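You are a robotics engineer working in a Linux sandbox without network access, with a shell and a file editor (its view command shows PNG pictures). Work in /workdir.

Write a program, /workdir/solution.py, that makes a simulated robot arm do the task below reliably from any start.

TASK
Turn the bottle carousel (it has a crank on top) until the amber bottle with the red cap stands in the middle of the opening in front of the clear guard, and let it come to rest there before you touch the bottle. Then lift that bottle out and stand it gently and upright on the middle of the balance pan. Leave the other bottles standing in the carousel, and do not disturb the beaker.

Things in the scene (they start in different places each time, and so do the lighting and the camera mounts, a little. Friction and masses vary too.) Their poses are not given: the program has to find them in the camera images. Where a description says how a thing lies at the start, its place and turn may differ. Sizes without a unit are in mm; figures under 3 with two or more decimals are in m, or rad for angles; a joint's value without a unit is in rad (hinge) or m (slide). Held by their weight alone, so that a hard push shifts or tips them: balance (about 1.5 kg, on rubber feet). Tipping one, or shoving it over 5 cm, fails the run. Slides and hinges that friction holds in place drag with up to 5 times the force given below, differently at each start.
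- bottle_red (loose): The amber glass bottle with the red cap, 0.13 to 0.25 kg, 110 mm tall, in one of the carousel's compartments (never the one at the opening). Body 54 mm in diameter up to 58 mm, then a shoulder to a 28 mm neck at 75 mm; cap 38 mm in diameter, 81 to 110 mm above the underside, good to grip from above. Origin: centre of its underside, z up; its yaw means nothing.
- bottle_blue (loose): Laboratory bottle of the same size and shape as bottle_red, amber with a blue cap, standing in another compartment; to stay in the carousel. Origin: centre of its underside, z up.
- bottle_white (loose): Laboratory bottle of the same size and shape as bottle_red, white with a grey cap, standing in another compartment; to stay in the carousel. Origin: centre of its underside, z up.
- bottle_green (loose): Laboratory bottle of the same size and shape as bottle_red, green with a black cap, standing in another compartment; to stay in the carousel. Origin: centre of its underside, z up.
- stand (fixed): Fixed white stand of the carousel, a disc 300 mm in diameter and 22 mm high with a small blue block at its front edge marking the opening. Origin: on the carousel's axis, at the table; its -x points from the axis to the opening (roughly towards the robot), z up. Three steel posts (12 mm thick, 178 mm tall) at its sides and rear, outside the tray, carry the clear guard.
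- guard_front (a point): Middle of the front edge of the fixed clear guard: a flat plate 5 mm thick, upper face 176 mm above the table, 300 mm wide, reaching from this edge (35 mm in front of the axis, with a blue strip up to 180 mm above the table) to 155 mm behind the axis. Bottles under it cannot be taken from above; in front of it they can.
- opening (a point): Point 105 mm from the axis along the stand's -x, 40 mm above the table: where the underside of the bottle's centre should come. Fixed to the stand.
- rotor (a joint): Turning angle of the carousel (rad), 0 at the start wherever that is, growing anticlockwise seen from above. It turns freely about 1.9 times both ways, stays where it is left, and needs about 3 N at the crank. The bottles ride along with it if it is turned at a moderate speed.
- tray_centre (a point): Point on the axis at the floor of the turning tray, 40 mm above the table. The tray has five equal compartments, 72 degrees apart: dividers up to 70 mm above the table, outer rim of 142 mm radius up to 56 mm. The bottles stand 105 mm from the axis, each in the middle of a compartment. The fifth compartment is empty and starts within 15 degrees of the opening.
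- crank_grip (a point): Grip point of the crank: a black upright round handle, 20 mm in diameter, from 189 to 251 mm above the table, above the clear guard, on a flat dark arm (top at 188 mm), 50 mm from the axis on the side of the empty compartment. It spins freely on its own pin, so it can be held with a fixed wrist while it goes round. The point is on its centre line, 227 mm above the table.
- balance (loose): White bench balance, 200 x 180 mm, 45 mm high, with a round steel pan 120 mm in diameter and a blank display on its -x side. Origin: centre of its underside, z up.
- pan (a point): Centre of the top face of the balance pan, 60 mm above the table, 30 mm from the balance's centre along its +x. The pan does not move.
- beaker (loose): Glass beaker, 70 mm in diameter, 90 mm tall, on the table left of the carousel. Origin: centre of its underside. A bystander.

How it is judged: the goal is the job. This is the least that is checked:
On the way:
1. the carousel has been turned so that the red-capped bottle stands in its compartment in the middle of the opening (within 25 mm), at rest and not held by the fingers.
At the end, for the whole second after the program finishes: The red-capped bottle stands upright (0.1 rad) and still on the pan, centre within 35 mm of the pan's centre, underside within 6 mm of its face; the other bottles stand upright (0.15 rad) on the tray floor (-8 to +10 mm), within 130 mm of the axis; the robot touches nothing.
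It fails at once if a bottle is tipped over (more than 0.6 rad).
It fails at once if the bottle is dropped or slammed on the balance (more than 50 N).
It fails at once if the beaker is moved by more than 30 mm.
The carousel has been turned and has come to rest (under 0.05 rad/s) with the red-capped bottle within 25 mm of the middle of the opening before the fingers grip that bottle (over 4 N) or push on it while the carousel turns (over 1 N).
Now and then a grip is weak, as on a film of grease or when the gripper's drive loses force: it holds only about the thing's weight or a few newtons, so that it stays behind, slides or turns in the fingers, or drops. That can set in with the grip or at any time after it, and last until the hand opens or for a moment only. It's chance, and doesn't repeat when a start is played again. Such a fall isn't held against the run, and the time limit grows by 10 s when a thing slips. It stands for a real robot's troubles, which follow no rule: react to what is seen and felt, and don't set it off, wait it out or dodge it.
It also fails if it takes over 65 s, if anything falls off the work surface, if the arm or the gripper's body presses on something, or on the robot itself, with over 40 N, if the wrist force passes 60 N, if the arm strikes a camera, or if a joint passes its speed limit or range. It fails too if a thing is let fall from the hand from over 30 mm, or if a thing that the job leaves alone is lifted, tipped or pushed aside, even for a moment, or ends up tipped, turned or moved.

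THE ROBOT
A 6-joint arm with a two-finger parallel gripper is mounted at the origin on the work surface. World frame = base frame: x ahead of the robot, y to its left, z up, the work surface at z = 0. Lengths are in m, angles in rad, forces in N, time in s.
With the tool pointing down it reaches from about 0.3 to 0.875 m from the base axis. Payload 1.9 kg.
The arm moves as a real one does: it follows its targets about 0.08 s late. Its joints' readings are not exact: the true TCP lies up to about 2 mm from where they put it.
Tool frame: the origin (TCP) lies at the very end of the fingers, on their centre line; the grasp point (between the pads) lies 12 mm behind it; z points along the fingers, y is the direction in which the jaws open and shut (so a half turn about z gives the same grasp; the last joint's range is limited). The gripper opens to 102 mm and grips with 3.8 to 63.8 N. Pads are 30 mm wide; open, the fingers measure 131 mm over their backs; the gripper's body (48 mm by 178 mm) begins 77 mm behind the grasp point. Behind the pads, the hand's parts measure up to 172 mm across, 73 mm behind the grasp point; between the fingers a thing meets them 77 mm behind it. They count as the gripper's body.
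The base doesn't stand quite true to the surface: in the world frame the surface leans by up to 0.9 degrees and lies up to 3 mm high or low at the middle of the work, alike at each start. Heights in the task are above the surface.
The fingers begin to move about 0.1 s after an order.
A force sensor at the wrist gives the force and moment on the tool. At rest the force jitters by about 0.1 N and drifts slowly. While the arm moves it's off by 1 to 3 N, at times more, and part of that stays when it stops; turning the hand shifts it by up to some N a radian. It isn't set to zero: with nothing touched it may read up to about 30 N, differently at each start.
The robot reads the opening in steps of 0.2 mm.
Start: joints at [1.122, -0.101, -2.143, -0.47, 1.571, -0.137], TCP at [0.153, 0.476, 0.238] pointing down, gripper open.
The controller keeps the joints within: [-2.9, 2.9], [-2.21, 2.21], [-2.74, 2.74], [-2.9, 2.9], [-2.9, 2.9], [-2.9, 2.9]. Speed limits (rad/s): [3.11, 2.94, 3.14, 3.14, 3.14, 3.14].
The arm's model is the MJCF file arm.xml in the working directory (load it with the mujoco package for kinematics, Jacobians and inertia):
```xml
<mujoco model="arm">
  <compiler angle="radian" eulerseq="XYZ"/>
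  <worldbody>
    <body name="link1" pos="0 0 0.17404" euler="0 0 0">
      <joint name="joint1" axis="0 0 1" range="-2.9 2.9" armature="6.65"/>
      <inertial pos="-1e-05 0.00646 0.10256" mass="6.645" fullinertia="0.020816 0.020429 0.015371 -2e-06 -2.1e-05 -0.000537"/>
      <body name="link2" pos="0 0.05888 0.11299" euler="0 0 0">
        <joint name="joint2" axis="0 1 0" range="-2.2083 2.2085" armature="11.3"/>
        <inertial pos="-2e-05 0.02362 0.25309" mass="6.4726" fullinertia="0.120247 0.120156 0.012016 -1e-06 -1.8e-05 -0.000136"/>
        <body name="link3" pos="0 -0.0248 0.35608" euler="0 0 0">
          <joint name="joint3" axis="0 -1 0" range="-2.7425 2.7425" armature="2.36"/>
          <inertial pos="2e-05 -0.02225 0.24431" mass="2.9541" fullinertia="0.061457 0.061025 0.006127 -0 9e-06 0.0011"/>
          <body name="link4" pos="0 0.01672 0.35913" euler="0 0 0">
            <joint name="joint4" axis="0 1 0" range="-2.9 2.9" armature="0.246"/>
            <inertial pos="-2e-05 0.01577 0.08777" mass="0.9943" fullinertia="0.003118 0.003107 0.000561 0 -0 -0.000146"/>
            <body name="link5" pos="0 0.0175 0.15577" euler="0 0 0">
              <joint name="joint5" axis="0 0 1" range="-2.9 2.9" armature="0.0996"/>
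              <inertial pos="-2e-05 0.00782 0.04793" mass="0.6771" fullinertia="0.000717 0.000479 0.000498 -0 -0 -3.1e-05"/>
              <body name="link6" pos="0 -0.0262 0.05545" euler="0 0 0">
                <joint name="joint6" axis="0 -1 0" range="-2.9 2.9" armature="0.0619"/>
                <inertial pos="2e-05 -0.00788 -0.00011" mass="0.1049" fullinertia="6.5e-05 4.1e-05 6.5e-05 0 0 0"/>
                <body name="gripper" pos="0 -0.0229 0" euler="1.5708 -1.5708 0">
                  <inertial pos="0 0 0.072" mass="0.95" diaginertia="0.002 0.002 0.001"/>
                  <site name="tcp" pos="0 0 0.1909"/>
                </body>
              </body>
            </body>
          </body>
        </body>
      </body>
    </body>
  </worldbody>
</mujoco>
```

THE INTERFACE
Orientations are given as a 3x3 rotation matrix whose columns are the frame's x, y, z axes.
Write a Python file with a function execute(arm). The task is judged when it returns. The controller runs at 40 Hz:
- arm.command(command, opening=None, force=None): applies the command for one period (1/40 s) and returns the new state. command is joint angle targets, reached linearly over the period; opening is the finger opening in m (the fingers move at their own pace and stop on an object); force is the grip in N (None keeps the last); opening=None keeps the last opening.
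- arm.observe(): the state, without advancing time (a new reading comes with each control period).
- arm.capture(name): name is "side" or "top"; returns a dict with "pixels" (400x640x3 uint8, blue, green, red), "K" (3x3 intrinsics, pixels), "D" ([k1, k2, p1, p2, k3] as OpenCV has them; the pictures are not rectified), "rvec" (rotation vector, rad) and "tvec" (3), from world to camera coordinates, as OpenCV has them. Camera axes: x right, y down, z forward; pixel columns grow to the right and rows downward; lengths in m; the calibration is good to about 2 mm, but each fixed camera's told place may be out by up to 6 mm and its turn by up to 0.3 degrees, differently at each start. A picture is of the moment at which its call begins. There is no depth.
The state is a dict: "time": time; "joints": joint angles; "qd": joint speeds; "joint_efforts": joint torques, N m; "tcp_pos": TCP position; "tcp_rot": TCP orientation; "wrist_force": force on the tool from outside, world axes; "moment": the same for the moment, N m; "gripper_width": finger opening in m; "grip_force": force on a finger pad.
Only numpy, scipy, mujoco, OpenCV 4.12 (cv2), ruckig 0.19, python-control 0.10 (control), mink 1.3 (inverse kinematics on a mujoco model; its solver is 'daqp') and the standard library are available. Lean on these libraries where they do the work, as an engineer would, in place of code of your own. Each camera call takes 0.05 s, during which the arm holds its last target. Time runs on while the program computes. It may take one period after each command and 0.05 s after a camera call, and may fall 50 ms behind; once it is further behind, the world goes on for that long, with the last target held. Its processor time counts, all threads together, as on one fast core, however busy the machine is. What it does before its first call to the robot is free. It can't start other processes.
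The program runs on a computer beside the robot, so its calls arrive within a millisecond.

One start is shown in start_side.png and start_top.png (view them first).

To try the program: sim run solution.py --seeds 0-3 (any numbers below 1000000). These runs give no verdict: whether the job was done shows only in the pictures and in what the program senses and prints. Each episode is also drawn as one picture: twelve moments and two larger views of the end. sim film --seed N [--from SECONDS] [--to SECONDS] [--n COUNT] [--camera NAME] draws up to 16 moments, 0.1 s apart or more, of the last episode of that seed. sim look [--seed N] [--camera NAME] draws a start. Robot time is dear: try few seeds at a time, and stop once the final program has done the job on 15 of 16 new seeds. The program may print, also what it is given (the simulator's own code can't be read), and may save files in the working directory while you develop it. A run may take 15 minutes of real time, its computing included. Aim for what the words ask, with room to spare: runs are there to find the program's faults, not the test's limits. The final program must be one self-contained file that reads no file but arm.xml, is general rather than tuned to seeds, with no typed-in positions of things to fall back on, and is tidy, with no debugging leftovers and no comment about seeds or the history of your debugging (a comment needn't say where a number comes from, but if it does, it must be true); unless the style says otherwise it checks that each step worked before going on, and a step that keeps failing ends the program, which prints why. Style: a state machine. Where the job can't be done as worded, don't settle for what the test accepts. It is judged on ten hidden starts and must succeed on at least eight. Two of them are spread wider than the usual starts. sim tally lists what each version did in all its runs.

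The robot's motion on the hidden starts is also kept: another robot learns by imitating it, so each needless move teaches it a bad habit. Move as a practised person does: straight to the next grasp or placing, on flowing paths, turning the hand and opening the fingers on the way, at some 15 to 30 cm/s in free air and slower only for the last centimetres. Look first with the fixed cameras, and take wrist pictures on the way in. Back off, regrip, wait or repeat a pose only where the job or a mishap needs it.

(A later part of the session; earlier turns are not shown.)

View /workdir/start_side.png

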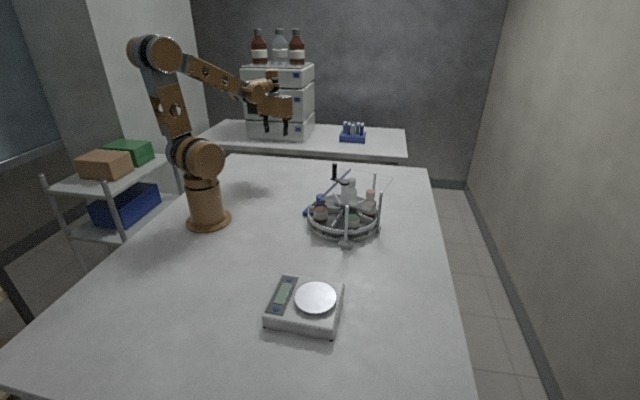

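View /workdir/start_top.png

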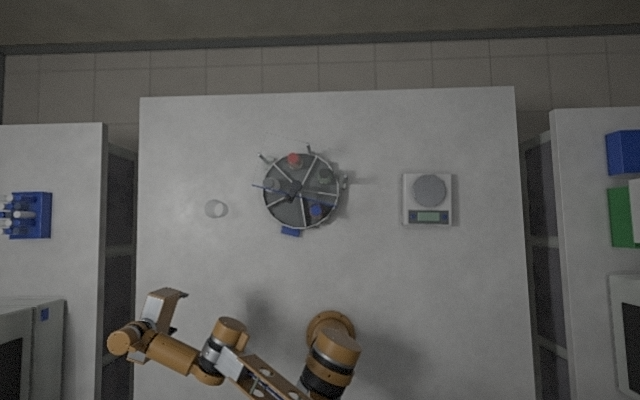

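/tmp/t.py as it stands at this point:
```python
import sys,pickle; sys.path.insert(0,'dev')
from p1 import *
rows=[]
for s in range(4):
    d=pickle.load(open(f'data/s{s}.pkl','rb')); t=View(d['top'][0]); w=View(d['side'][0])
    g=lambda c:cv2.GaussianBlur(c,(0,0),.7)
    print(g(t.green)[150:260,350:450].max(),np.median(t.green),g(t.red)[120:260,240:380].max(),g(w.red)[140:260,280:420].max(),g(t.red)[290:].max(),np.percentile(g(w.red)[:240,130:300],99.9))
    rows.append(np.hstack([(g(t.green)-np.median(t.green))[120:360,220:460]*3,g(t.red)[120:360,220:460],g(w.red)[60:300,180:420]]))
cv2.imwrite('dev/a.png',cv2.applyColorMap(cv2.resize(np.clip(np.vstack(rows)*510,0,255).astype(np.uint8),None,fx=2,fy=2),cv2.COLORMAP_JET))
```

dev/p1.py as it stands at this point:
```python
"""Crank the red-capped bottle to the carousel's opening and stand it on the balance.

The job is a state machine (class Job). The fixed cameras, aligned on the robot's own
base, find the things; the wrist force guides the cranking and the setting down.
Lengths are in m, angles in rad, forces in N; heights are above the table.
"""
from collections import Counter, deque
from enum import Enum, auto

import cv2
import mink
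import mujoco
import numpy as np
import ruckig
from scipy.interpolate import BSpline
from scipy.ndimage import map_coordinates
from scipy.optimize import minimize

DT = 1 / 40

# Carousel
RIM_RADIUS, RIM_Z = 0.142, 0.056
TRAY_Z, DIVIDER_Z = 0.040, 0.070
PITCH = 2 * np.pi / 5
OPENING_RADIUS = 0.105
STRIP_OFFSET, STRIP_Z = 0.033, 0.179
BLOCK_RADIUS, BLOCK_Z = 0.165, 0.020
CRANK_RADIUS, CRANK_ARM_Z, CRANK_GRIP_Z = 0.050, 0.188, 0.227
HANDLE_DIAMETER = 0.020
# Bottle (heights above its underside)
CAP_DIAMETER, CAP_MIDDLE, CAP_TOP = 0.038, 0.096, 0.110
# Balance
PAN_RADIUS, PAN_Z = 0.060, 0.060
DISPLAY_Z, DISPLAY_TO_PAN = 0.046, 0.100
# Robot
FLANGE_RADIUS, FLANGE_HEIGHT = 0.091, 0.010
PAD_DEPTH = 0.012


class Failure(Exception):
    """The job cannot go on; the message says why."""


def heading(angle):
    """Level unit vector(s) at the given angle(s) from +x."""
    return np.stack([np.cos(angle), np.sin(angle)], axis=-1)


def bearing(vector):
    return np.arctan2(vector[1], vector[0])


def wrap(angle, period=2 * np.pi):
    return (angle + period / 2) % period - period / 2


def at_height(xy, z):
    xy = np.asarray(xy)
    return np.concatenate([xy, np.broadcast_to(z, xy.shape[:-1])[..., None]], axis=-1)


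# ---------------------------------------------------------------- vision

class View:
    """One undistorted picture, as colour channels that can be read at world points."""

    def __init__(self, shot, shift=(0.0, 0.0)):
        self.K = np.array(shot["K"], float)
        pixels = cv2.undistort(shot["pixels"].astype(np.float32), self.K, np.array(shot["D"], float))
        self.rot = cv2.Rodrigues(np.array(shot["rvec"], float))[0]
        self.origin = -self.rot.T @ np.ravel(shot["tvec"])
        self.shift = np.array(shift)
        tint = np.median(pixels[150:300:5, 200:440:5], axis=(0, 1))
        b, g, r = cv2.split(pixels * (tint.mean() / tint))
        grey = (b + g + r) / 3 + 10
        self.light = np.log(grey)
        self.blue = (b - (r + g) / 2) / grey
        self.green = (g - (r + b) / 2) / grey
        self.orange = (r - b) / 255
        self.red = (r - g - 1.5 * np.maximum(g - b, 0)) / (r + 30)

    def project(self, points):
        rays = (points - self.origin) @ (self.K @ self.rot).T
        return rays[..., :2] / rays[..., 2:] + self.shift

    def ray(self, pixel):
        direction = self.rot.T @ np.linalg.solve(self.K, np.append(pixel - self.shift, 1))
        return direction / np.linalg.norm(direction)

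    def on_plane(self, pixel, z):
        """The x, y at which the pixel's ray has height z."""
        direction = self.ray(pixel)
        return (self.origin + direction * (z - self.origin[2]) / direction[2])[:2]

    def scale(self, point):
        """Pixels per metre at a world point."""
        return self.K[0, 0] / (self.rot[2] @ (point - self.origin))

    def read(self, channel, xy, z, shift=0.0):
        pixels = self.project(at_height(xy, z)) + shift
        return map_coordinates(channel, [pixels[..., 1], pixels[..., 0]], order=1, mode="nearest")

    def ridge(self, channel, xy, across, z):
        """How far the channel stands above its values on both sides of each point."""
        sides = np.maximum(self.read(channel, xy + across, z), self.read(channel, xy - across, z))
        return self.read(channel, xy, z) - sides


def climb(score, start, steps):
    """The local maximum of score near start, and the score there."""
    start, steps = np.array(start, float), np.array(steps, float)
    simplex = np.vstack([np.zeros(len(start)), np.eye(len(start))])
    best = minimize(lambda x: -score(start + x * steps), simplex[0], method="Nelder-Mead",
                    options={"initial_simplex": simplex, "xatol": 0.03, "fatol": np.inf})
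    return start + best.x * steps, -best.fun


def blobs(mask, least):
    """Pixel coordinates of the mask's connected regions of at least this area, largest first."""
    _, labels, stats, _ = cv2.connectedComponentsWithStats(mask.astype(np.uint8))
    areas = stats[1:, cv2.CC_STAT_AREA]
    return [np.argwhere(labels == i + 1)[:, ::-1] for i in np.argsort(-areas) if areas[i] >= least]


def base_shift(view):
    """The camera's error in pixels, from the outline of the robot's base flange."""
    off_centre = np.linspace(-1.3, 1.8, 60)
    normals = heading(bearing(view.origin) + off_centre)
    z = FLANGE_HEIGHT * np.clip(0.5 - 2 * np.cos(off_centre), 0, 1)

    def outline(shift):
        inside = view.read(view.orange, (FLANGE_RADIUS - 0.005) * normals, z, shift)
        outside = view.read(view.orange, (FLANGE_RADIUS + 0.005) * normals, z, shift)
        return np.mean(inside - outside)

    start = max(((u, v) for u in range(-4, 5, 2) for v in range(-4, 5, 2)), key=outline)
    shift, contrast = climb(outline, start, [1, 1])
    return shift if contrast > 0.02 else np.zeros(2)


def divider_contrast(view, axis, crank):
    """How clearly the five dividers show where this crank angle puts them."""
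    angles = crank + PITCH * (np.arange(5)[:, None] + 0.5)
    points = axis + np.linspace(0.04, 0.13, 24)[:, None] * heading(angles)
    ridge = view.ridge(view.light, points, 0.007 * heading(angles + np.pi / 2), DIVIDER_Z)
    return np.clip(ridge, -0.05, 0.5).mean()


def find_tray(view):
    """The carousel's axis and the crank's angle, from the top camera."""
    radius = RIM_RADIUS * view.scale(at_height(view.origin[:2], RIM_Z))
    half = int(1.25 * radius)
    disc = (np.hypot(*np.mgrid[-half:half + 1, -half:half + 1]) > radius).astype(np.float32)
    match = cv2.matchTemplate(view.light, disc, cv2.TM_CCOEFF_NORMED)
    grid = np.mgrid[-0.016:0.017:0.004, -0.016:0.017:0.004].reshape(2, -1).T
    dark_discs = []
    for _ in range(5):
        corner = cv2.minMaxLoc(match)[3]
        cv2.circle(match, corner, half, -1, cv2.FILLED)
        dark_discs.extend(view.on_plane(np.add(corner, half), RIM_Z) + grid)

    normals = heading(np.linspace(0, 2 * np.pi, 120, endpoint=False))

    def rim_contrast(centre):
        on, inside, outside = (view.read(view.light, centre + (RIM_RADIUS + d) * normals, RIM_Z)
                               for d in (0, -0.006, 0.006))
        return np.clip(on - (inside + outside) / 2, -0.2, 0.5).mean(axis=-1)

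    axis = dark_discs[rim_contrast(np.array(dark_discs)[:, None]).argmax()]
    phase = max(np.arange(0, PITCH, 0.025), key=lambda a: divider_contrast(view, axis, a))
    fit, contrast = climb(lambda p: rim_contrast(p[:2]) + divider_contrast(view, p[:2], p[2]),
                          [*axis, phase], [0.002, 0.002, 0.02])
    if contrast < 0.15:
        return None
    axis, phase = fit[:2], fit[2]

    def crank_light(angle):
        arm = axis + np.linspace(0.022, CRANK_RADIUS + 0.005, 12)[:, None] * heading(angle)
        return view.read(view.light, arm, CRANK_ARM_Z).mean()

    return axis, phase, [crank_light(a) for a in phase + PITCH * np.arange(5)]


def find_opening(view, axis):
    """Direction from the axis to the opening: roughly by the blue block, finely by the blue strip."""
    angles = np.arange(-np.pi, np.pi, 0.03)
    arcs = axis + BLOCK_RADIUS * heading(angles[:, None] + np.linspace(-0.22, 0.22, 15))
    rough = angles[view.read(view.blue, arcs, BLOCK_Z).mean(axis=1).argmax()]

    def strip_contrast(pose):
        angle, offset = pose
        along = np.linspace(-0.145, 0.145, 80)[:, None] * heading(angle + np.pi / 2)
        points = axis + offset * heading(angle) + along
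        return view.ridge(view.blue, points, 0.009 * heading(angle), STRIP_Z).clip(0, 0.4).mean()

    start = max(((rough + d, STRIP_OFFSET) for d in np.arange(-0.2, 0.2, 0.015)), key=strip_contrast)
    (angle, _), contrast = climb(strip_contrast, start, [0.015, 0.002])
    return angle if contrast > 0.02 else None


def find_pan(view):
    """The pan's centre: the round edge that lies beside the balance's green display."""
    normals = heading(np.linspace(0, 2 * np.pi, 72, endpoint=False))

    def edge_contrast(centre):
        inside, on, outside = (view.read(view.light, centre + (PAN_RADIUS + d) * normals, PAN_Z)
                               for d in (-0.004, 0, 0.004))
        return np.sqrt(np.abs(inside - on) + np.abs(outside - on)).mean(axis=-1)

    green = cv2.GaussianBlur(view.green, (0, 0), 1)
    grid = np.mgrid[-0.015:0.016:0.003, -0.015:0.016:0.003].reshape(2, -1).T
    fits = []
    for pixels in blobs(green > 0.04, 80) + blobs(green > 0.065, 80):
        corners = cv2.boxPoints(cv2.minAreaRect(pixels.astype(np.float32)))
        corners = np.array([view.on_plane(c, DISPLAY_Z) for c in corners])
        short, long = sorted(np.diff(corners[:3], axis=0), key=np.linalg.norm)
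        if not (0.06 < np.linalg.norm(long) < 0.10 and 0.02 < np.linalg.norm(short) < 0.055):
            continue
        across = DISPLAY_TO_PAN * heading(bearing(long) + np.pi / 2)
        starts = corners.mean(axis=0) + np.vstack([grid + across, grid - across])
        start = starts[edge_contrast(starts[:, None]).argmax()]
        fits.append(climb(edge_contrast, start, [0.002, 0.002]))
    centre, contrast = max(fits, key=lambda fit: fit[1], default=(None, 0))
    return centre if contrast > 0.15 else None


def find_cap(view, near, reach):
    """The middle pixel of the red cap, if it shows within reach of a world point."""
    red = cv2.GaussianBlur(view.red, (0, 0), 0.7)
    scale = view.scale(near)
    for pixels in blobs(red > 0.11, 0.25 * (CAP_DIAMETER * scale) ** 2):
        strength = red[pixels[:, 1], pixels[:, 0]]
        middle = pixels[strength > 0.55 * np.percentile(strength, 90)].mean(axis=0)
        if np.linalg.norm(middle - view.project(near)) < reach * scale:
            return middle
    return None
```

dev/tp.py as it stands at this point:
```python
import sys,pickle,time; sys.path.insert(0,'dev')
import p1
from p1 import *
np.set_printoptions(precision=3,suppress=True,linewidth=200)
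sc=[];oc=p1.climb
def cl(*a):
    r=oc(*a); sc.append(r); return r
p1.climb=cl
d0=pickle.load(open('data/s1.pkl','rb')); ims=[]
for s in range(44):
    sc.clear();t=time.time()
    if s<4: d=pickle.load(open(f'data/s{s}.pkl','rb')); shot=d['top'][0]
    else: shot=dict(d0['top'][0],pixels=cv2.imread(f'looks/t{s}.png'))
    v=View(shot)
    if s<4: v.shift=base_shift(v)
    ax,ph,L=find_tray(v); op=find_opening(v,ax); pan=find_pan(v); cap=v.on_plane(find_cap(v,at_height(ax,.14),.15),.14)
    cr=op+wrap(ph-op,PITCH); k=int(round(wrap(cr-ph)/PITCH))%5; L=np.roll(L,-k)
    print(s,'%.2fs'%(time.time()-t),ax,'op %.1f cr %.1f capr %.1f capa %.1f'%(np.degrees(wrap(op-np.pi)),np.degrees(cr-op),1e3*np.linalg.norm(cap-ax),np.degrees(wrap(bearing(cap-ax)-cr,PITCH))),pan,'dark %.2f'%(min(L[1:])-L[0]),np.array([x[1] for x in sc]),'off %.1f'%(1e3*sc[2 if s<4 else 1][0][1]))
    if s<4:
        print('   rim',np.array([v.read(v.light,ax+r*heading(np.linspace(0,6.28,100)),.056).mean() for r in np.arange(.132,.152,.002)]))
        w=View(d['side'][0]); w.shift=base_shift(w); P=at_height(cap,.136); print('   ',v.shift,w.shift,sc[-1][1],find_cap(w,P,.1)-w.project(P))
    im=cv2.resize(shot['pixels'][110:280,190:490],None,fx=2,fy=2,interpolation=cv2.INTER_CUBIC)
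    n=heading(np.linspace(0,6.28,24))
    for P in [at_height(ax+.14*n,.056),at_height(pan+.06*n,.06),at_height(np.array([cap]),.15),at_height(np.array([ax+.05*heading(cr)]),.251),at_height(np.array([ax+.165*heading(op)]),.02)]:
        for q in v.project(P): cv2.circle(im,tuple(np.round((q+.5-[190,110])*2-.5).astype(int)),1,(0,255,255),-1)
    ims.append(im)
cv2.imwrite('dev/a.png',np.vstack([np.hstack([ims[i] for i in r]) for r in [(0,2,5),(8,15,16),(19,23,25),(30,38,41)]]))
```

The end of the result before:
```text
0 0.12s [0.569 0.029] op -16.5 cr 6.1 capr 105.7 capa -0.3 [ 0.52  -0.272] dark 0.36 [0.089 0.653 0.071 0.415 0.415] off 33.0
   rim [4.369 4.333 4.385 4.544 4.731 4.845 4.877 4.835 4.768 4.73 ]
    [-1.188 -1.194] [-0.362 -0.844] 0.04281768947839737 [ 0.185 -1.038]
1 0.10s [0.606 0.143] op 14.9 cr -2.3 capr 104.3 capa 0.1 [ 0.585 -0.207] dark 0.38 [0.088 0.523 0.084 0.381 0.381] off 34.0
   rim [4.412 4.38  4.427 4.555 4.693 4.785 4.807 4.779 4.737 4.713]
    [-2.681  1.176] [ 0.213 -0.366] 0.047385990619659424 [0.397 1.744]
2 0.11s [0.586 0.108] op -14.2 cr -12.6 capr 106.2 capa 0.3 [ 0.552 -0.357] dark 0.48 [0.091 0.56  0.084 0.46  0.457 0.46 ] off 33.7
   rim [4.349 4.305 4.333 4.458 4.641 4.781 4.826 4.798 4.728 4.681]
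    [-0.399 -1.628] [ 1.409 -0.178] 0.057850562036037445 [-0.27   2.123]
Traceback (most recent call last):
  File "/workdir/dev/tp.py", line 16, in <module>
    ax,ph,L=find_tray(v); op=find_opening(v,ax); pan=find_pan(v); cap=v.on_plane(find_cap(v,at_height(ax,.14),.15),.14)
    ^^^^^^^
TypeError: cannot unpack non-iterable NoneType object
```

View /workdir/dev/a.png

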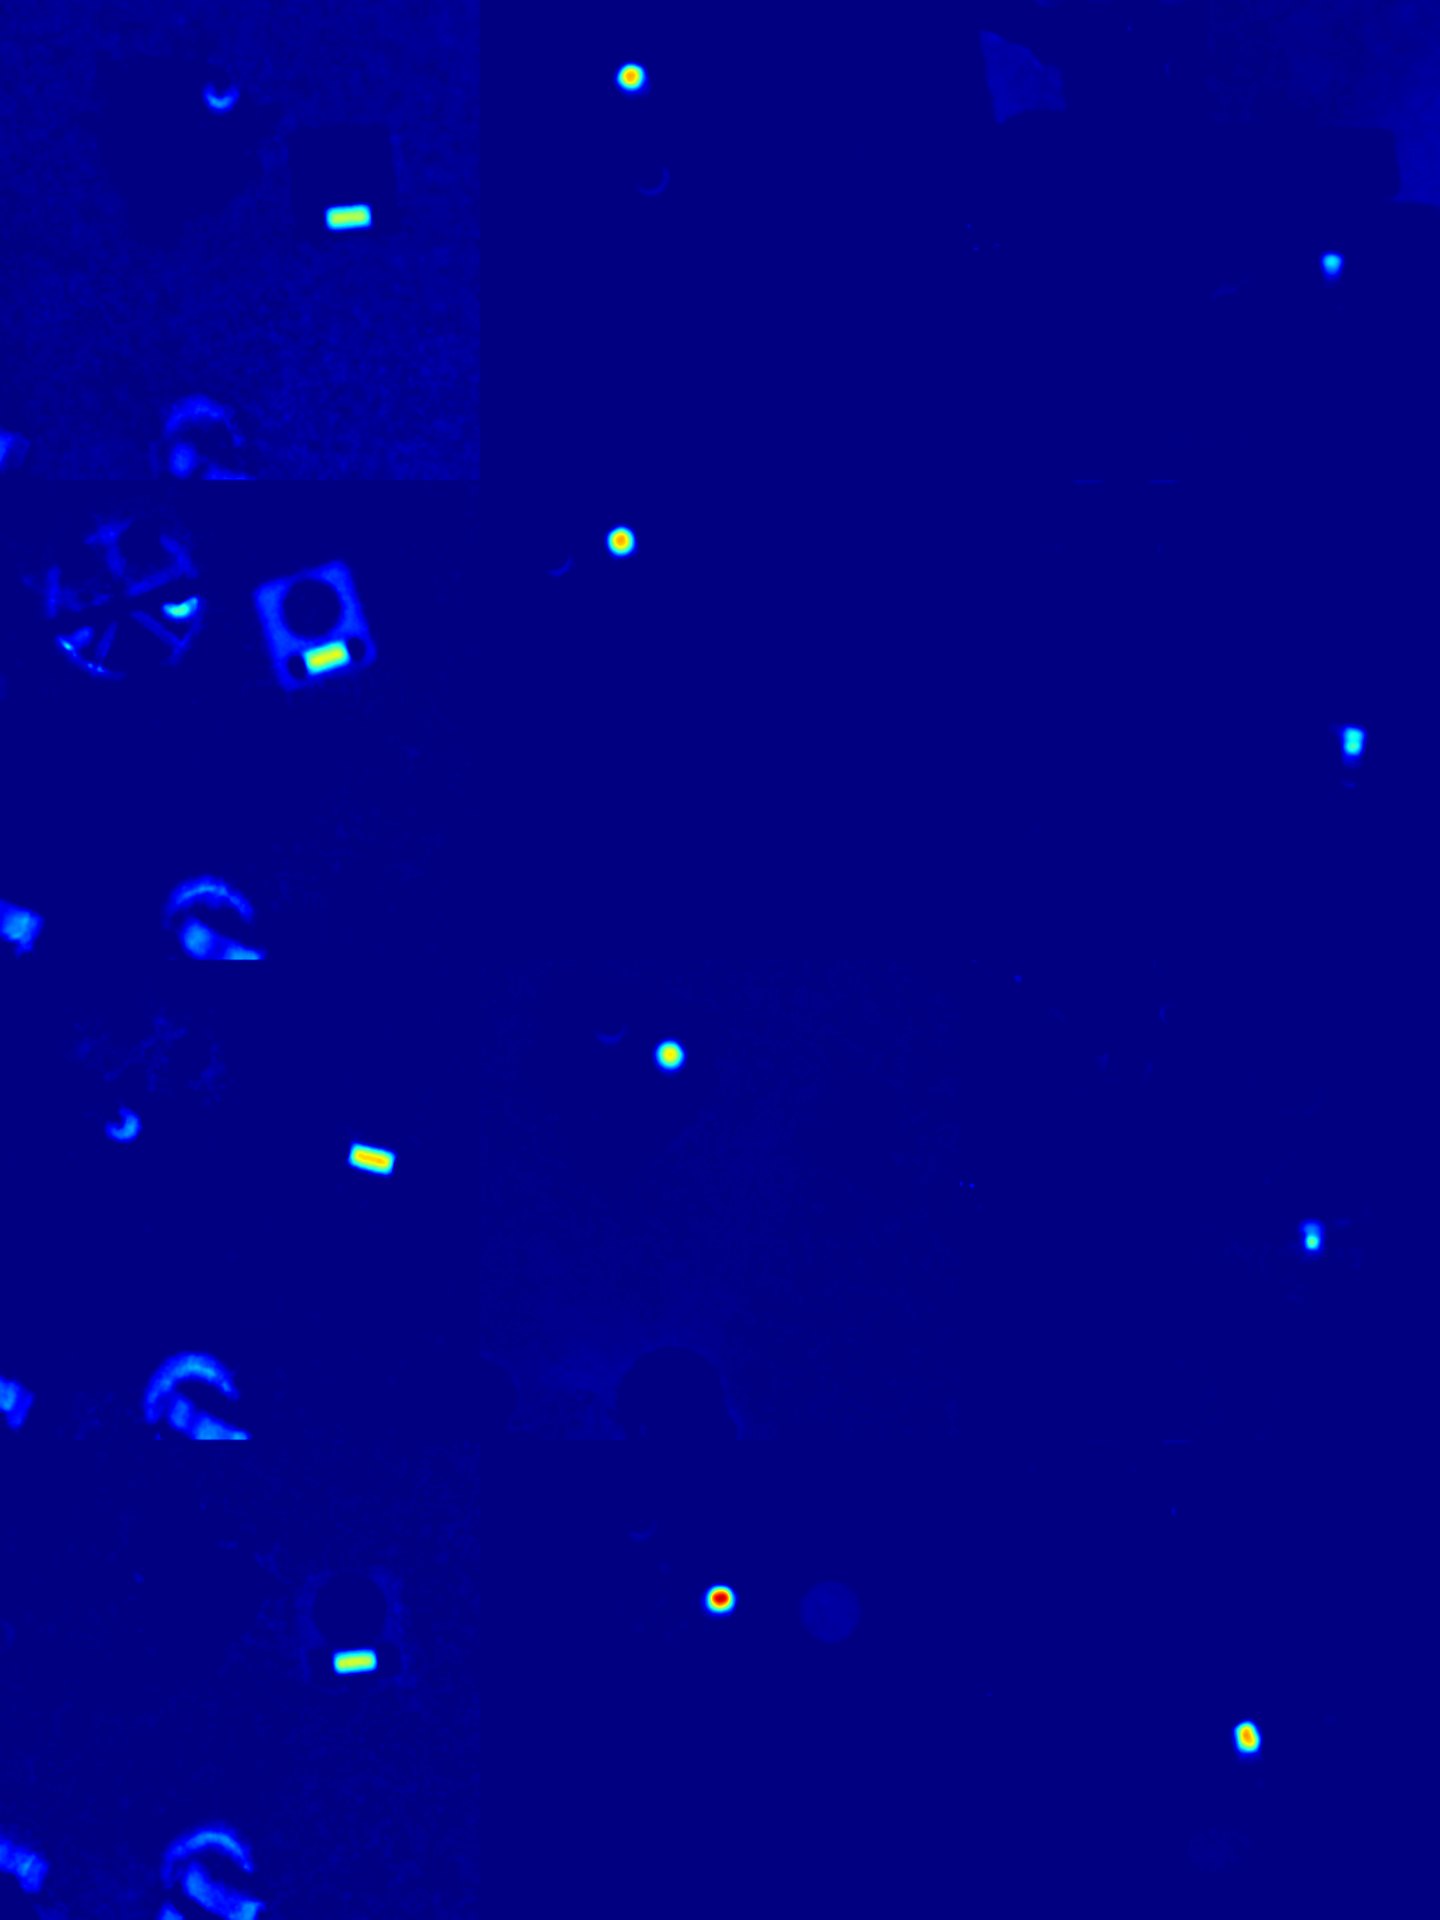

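```bash
cd /workdir; python - <<'E'
s=open('dev/p1.py').read()
a=s.index("    radius = RIM_RADIUS * view"); b=s.index("    phase = max(")
s=s[:a]+'''    cell = 0.003
    floor = np.moveaxis(np.mgrid[0:1.1:cell, -0.9:0.9:cell], 0, -1)
    plan = view.read(view.light, floor, RIM_Z)
    lines = np.clip(plan - cv2.GaussianBlur(plan, (0, 0), 2), -0.15, 0.15)
    off_rim = (np.hypot(*np.mgrid[-55:56, -55:56]) * cell - RIM_RADIUS) / 0.004
    ring = (1 - off_rim ** 2) * np.exp(-off_rim ** 2 / 2)
    axis = floor.reshape(-1, 2)[cv2.filter2D(lines, -1, ring).argmax()]

    normals = heading(np.linspace(0, 2 * np.pi, 120, endpoint=False))

    def rim_contrast(centre):
        on, inside, outside = (view.read(view.light, centre + (RIM_RADIUS + d) * normals, RIM_Z)
                               for d in (0, -0.006, 0.006))
        return np.clip(on - (inside + outside) / 2, -0.2, 0.5).mean()

'''+s[b:]
open('dev/p1.py','w').write(s)
E
python dev/tp.py
```

```text
0 0.13s [0.569 0.029] op -16.5 cr 6.1 capr 105.7 capa -0.3 [ 0.52  -0.272] dark 0.36 [0.089 0.653 0.071 0.415 0.415] off 33.0
   rim [4.37  4.333 4.384 4.544 4.731 4.845 4.877 4.835 4.768 4.73 ]
    [-1.188 -1.194] [-0.362 -0.844] 0.04281768947839737 [ 0.185 -1.038]
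1 0.11s [0.606 0.143] op 14.9 cr -2.3 capr 104.3 capa 0.1 [ 0.585 -0.207] dark 0.38 [0.088 0.523 0.084 0.381 0.381] off 34.0
   rim [4.412 4.38  4.427 4.556 4.693 4.785 4.807 4.779 4.737 4.713]
    [-2.681  1.176] [ 0.213 -0.366] 0.047385990619659424 [0.397 1.744]
2 0.12s [0.586 0.108] op -14.2 cr -12.6 capr 106.2 capa 0.4 [ 0.552 -0.357] dark 0.48 [0.091 0.56  0.084 0.46  0.457 0.46 ] off 33.7
   rim [4.349 4.305 4.333 4.458 4.641 4.781 4.826 4.798 4.728 4.681]
    [-0.399 -1.628] [ 1.409 -0.178] 0.057850562036037445 [-0.27   2.123]
3 0.11s [0.55  0.048] op 3.1 cr -10.1 capr 106.4 capa -1.1 [ 0.493 -0.258] dark 0.44 [0.086 0.562 0.058 0.454 0.454] off 34.6
   rim [4.376 4.337 4.347 4.464 4.645 4.776 4.819 4.783 4.718 4.672]
    [ 0.995 -0.1  ] [1.037 0.583] 0.05442965030670166 [-0.19   1.116]
4 0.19s [0.61  0.014] op -16.5 cr -9.3 capr 104.9 capa -0.3 [-0.117  0.059] dark 0.29 [0.612 0.068 0.409 0.705 0.389 0.438 0.171 0.269 0.517 0.409] off 33.6
5 0.11s [0.582 0.063] op -8.3 cr -12.8 capr 103.9 capa -0.6 [ 0.483 -0.189] dark 0.45 [0.57  0.085 0.432 0.432] off 35.1
6 0.11s [0.547 0.178] op -6.5 cr -4.2 capr 105.7 capa 1.0 [ 0.454 -0.166] dark 0.48 [0.356 0.05  0.354 0.354] off 37.1
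7 0.11s [0.498 0.216] op -12.6 cr 9.8 capr 104.1 capa 0.1 [ 0.437 -0.267] dark 0.35 [0.504 0.063 0.461 0.461] off 37.3
8 0.10s [0.545 0.167] op 6.8 cr -3.0 capr 106.5 capa 2.0 [ 0.423 -0.305] dark 0.58 [0.496 0.059 0.444] off 36.2
9 0.11s [0.53  0.005] op 9.9 cr 11.7 capr 103.7 capa 1.1 [ 0.512 -0.357] dark 0.49 [0.582 0.063 0.378 0.378] off 34.0
10 0.11s [ 0.611 -0.02 ] op -14.9 cr 9.8 capr 97.0 capa 7.9 [ 0.546 -0.336] dark 0.37 [0.531 0.06  0.392 0.392] off 37.6
11 0.11s [0.502 0.176] op -17.3 cr -10.2 capr 102.2 capa 0.6 [ 0.4   -0.358] dark 0.34 [0.58  0.076 0.404 0.404] off 34.7
12 0.12s [0.569 0.125] op -12.7 cr -10.9 capr 107.6 capa -0.6 [ 0.493 -0.151] dark 0.35 [0.592 0.086 0.447 0.447] off 35.4
13 0.12s [0.586 0.042] op -9.1 cr -14.0 capr 104.8 capa -1.0 [ 0.502 -0.379] dark 0.27 [0.519 0.052 0.33  0.258 0.33 ] off 37.8
14 0.12s [0.568 0.163] op 9.8 cr 6.7 capr 106.1 capa -2.9 [-0.084  0.096] dark 0.35 [0.475 0.092 0.435 0.57  0.435] off 40.4
15 0.11s [0.551 0.014] op -17.7 cr -4.4 capr 103.6 capa 0.6 [ 0.528 -0.308] dark 0.27 [0.476 0.072 0.572 0.572] off 35.8
16 0.10s [ 0.559 -0.036] op -5.1 cr 10.0 capr 92.9 capa 4.9 [ 0.528 -0.349] dark 0.45 [0.63  0.07  0.498] off 33.9
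17 0.11s [0.579 0.063] op -7.1 cr 3.5 capr 105.3 capa 0.6 [ 0.458 -0.355] dark 0.34 [0.383 0.066 0.374 0.37 ] off 38.0
18 0.12s [0.598 0.158] op -17.3 cr 2.7 capr 106.6 capa 5.4 [ 0.476 -0.359] dark 0.71 [0.505 0.089 0.45  0.45 ] off 37.7
19 0.12s [0.504 0.247] op -16.4 cr 1.4 capr 104.7 capa 0.8 [ 0.451 -0.343] dark 0.37 [0.53  0.071 0.631 0.632] off 36.4
20 0.11s [0.524 0.166] op -0.2 cr 13.9 capr 104.9 capa -0.5 [ 0.46  -0.304] dark 0.43 [0.616 0.079 0.381] off 38.4
Traceback (most recent call last):
  File "/workdir/dev/tp.py", line 16, in <module>
    ax,ph,L=find_tray(v); op=find_opening(v,ax); pan=find_pan(v); cap=v.on_plane(find_cap(v,at_height(ax,.14),.15),.14)
    ^^^^^^^
TypeError: cannot unpack non-iterable NoneType object
```

```bash
cd /workdir; python - <<'E'
s=open('dev/p1.py').read()
s=s.replace("self.green = (g - (r + b) / 2) / grey","self.green = (g - np.maximum(r, (r + b) / 2)) / grey")
open('dev/p1.py','w').write(s)
E
cat > /tmp/t.py <<'E'
import sys,pickle; sys.path.insert(0,'dev')
from p1 import *
d0=pickle.load(open('data/s1.pkl','rb'))
for s in range(4,44):
    view=View(dict(d0['top'][0],pixels=cv2.imread(f'looks/t{s}.png')))
    cell = 0.003
    floor = np.moveaxis(np.mgrid[0:1.1:cell, -0.9:0.9:cell], 0, -1)
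    plan = view.read(view.light, floor, RIM_Z)
    lines = np.clip(plan - cv2.GaussianBlur(plan, (0, 0), 2), -0.15, 0.15)
    off_rim = (np.hypot(*np.mgrid[-55:56, -55:56]) * cell - RIM_RADIUS) / 0.004
    ring = (1 - off_rim ** 2) * np.exp(-off_rim ** 2 / 2)
    m=cv2.filter2D(lines, -1, ring); r=cv2.minMaxLoc(m); ax=floor.reshape(-1,2)[m.argmax()]; cv2.circle(m,r[3],8,0,-1)
    R=np.arange(.13,.156,.001)
    print(s,round(r[1]),round(m.max()),ax,R[np.argmax([view.read(view.light,ax+r*heading(np.linspace(0,6.28,100)),.056).mean() for r in R])].round(3),find_tray(view) is None)
E
python /tmp/t.py
```

```text
4 62 14 [0.609 0.015] 0.143 False
5 52 17 [0.582 0.063] 0.145 False
6 28 13 [0.546 0.177] 0.155 False
7 46 13 [0.498 0.216] 0.145 False
8 27 14 [0.543 0.165] 0.155 False
9 69 15 [0.531 0.006] 0.144 False
10 64 19 [ 0.612 -0.021] 0.144 False
11 64 16 [0.504 0.177] 0.143 False
12 44 13 [0.57  0.126] 0.145 False
13 53 14 [0.585 0.042] 0.144 False
14 35 12 [0.567 0.162] 0.145 False
15 59 12 [0.552 0.015] 0.144 False
16 73 15 [ 0.558 -0.036] 0.143 False
17 27 12 [0.579 0.063] 0.146 False
18 51 18 [0.597 0.159] 0.144 False
19 59 12 [0.504 0.246] 0.144 False
20 51 13 [0.525 0.168] 0.145 False
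21 14 12 [0.111 0.759] 0.155 True
22 16 15 [0.771 0.075] 0.142 True
23 62 13 [0.624 0.072] 0.144 False
24 53 13 [0.507 0.144] 0.144 False
25 62 11 [ 0.609 -0.072] 0.143 False
26 68 17 [0.537 0.081] 0.143 False
27 58 12 [0.624 0.003] 0.144 False
28 66 12 [0.528 0.246] 0.143 False
29 21 13 [ 0.552 -0.03 ] 0.146 False
30 38 11 [0.486 0.204] 0.145 False
31 67 14 [0.549 0.027] 0.143 False
32 18 13 [0.582 0.066] 0.146 False
33 22 17 [0.591 0.018] 0.155 False
34 56 13 [0.549 0.105] 0.143 False
35 13 12 [0.093 0.567] 0.142 True
36 11 11 [0.189 0.651] 0.141 True
37 40 13 [ 0.537 -0.009] 0.146 False
38 38 14 [0.618 0.153] 0.155 False
39 63 14 [0.597 0.171] 0.144 False
40 61 13 [0.555 0.156] 0.144 False
41 20 11 [0.6   0.078] 0.155 False
42 20 13 [0.627 0.033] 0.155 False
43 17 15 [ 0.612 -0.015] 0.155 False
```

```bash
cd /workdir; python - <<'E'
s=open('dev/p1.py').read()
s=s.replace("RIM_RADIUS, RIM_Z = 0.142","RIM_RADIUS, RIM_Z = 0.143")
a=s.index("    off_rim = (np"); b=s.index("    if contrast < 0.15:")
s=s[:a]+'''    radii = RIM_RADIUS + np.array([-cell, 0, cell])
    off_rim = (np.hypot(*np.mgrid[-55:56, -55:56]) * cell - radii[:, None, None]) / 0.004
    rings = (1 - off_rim ** 2) * np.exp(-off_rim ** 2 / 2)
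    match = np.array([cv2.filter2D(lines, -1, ring) for ring in rings])
    size, row, column = np.unravel_index(match.argmax(), match.shape)
    axis = floor[row, column]

    normals = heading(np.linspace(0, 2 * np.pi, 120, endpoint=False))

    def tray_contrast(fit):
        centre, radius, crank = fit[:2], fit[2], fit[3]
        on, inside, outside = (view.read(view.light, centre + (radius + d) * normals, RIM_Z)
                               for d in (0, -0.006, 0.006))
        rim = np.clip(on - (inside + outside) / 2, -0.2, 0.5).mean()
        return rim + divider_contrast(view, centre, crank)

    phase = max(np.arange(0, PITCH, 0.025), key=lambda a: divider_contrast(view, axis, a))
    fit, contrast = climb(tray_contrast, [*axis, radii[size], phase], [0.002, 0.002, 0.001, 0.02])
'''+s[b:].replace("fit[:2], fit[2]","fit[:2], fit[3]",1)
open('dev/p1.py','w').write(s)
E
python dev/tp.py | grep -v rim
```

View /workdir/dev/a.png

```text
0 0.15s [0.569 0.029] op -16.5 cr 6.1 capr 105.6 capa -0.3 [ 0.52  -0.272] dark 0.36 [0.089 0.662 0.071 0.415 0.415] off 33.1
    [-1.188 -1.194] [-0.362 -0.844] 0.04281768947839737 [ 0.185 -1.038]
1 0.11s [0.606 0.143] op 14.9 cr -2.3 capr 104.2 capa 0.0 [ 0.585 -0.207] dark 0.38 [0.088 0.527 0.084 0.381 0.381] off 34.1
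    [-2.681  1.176] [ 0.213 -0.366] 0.047385990619659424 [0.397 1.744]
2 0.11s [0.586 0.108] op -14.2 cr -12.6 capr 106.1 capa 0.3 [ 0.552 -0.357] dark 0.48 [0.091 0.585 0.084 0.46  0.46 ] off 33.9
    [-0.399 -1.628] [ 1.409 -0.178] 0.057850562036037445 [-0.27   2.123]
3 0.10s [0.55  0.048] op 3.1 cr -10.1 capr 106.6 capa -1.2 [ 0.493 -0.258] dark 0.44 [0.086 0.583 0.058 0.454 0.454] off 34.8
    [ 0.995 -0.1  ] [1.037 0.583] 0.05442965030670166 [-0.19   1.116]
4 0.18s [0.61  0.014] op -16.6 cr -9.3 capr 105.0 capa -0.3 [ 0.655 -0.063] dark 0.29 [0.619 0.068 0.409 0.438 0.409] off 33.5
5 0.16s [0.583 0.063] op -8.3 cr -12.8 capr 103.8 capa -0.3 [ 0.483 -0.189] dark 0.46 [0.625 0.085 0.432 0.432] off 35.7
6 0.16s [0.547 0.178] op -6.5 cr -4.2 capr 105.1 capa 1.0 [ 0.454 -0.166] dark 0.49 [0.406 0.051 0.354 0.354] off 37.4
7 0.15s [0.499 0.216] op -12.5 cr 9.8 capr 104.5 capa -0.1 [ 0.437 -0.267] dark 0.35 [0.579 0.063 0.461 0.461] off 37.5
8 0.10s [0.546 0.167] op 6.8 cr -3.0 capr 106.4 capa 2.3 [ 0.423 -0.305] dark 0.59 [0.559 0.059 0.444] off 36.7
9 0.11s [0.53  0.005] op 9.9 cr 11.7 capr 103.7 capa 1.1 [ 0.512 -0.357] dark 0.49 [0.582 0.063 0.378 0.378] off 34.0
10 0.10s [ 0.611 -0.02 ] op -14.9 cr 9.8 capr 97.0 capa 7.9 [ 0.546 -0.336] dark 0.37 [0.536 0.06  0.392 0.392] off 37.8
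11 0.10s [0.502 0.176] op -17.3 cr -10.2 capr 102.2 capa 0.6 [ 0.4   -0.358] dark 0.34 [0.591 0.076 0.404 0.404] off 34.5
12 0.11s [0.569 0.125] op -12.6 cr -11.0 capr 108.1 capa -0.7 [ 0.493 -0.151] dark 0.36 [0.657 0.086 0.447 0.447] off 36.0
13 0.11s [0.586 0.042] op -9.1 cr -14.1 capr 104.7 capa -1.0 [ 0.502 -0.379] dark 0.27 [0.539 0.052 0.33  0.33 ] off 38.0
14 0.10s [0.568 0.164] op 9.8 cr 6.8 capr 106.4 capa -3.3 [ 0.449 -0.335] dark 0.35 [0.563 0.092 0.435 0.435] off 40.8
15 0.11s [0.552 0.014] op -17.8 cr -4.4 capr 103.5 capa 0.7 [ 0.528 -0.308] dark 0.27 [0.485 0.072 0.572 0.572] off 36.0
16 0.10s [ 0.559 -0.036] op -5.1 cr 10.0 capr 93.0 capa 4.9 [ 0.528 -0.349] dark 0.45 [0.635 0.07  0.498] off 33.9
17 0.11s [0.58  0.063] op -7.1 cr 3.5 capr 104.6 capa 0.7 [ 0.458 -0.355] dark 0.34 [0.475 0.066 0.374 0.37 ] off 38.8
18 0.11s [0.598 0.158] op -17.3 cr 2.7 capr 106.6 capa 5.4 [ 0.476 -0.359] dark 0.71 [0.51  0.089 0.45  0.45 ] off 37.6
19 0.11s [0.505 0.247] op -16.4 cr 1.4 capr 104.5 capa 0.9 [ 0.451 -0.343] dark 0.37 [0.539 0.071 0.631 0.632] off 36.5
20 0.11s [0.525 0.166] op -0.2 cr 14.0 capr 104.7 capa -0.7 [ 0.46  -0.304] dark 0.43 [0.65  0.079 0.381] off 38.7
21 0.11s [0.535 0.237] op -13.9 cr -11.4 capr 106.2 capa -0.1 [ 0.496 -0.233] dark 0.18 [0.343 0.047 0.391 0.392] off 36.5
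22 0.11s [0.626 0.038] op 4.6 cr 9.7 capr 106.6 capa 0.4 [ 0.632 -0.256] dark 0.32 [0.601 0.106 0.378 0.38 ] off 35.1
23 0.11s [0.622 0.071] op -15.5 cr -8.2 capr 109.1 capa -2.3 [ 0.508 -0.272] dark 0.41 [0.574 0.082 0.426 0.426] off 37.6
24 0.10s [0.508 0.144] op -2.7 cr -11.4 capr 106.0 capa -0.6 [ 0.494 -0.402] dark 0.26 [0.536 0.078 0.418] off 37.4
25 0.11s [ 0.608 -0.073] op -4.1 cr 8.2 capr 102.7 capa -0.4 [ 0.531 -0.385] dark 0.30 [0.451 0.067 0.423 0.423] off 36.9
26 0.12s [0.536 0.081] op 5.3 cr -9.7 capr 104.0 capa 0.2 [ 0.508 -0.401] dark 0.56 [0.549 0.057 0.392 0.397] off 38.8
27 0.14s [0.625 0.003] op -8.3 cr -8.7 capr 105.1 capa 1.1 [ 0.555 -0.328] dark 0.50 [0.566 0.056 0.426 0.426] off 37.4
28 0.13s [0.527 0.245] op -18.6 cr 14.0 capr 104.6 capa 0.8 [ 0.445 -0.237] dark 0.29 [0.504 0.065 0.422 0.422] off 37.2
29 0.13s [ 0.553 -0.032] op -8.1 cr -3.4 capr 106.3 capa 0.4 [ 0.488 -0.42 ] dark 0.35 [0.615 0.099 0.368 0.368] off 39.4
30 0.14s [0.486 0.206] op 3.3 cr -10.5 capr 106.0 capa 0.7 [ 0.56  -0.276] dark 0.30 [0.499 0.065 0.558 0.558] off 35.5
31 0.15s [0.548 0.025] op -3.5 cr -9.1 capr 97.0 capa -5.2 [ 0.497 -0.339] dark 0.48 [0.623 0.073 0.417] off 32.2
32 0.17s [0.584 0.065] op -5.8 cr 4.7 capr 106.0 capa 0.3 [ 0.445 -0.215] dark 0.29 [0.51  0.08  0.374 0.377] off 39.2
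33 0.14s [0.597 0.019] op -9.0 cr -0.6 capr 106.1 capa -0.4 [ 0.518 -0.294] dark 0.41 [0.621 0.061 0.374] off 41.9
34 0.14s [0.55  0.105] op 2.6 cr 11.9 capr 103.3 capa 0.2 [ 0.406 -0.374] dark 0.27 [0.498 0.061 0.402] off 36.7
35 0.14s [ 0.579 -0.008] op 15.4 cr 11.3 capr 106.8 capa 0.5 [ 0.598 -0.365] dark 0.35 [0.452 0.058 0.362 0.362] off 35.3
36 0.15s [0.614 0.207] op -6.0 cr 11.6 capr 110.2 capa -0.3 [ 0.458 -0.287] dark 0.32 [0.49  0.055 0.43  0.43 ] off 38.3
37 0.14s [ 0.537 -0.01 ] op 6.8 cr -12.5 capr 105.7 capa -0.7 [ 0.462 -0.436] dark 0.49 [0.661 0.091 0.399] off 34.5
38 0.18s [0.62  0.155] op 2.7 cr -0.3 capr 107.1 capa -3.8 [ 0.529 -0.293] dark 0.35 [0.507 0.073 0.45  0.45 ] off 37.4
39 0.15s [0.596 0.171] op -7.9 cr -7.0 capr 102.3 capa 0.1 [ 0.475 -0.214] dark 0.36 [0.615 0.075 0.532 0.532] off 36.9
40 0.15s [0.555 0.156] op -16.1 cr -4.3 capr 105.0 capa 0.7 [ 0.48  -0.359] dark 0.28 [0.552 0.054 0.37  0.377] off 34.4
41 0.14s [0.606 0.077] op 10.1 cr 3.0 capr 106.8 capa 0.8 [ 0.564 -0.293] dark 0.20 [0.457 0.065 0.374] off 36.5
42 0.15s [0.631 0.035] op 3.8 cr 8.5 capr 106.2 capa -1.4 [ 0.521 -0.343] dark 0.29 [0.484 0.078 0.406] off 37.4
43 0.16s [ 0.618 -0.016] op 9.0 cr -6.2 capr 106.5 capa 0.2 [ 0.483 -0.375] dark 0.56 [0.538 0.074 0.461 0.461] off 37.5
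```

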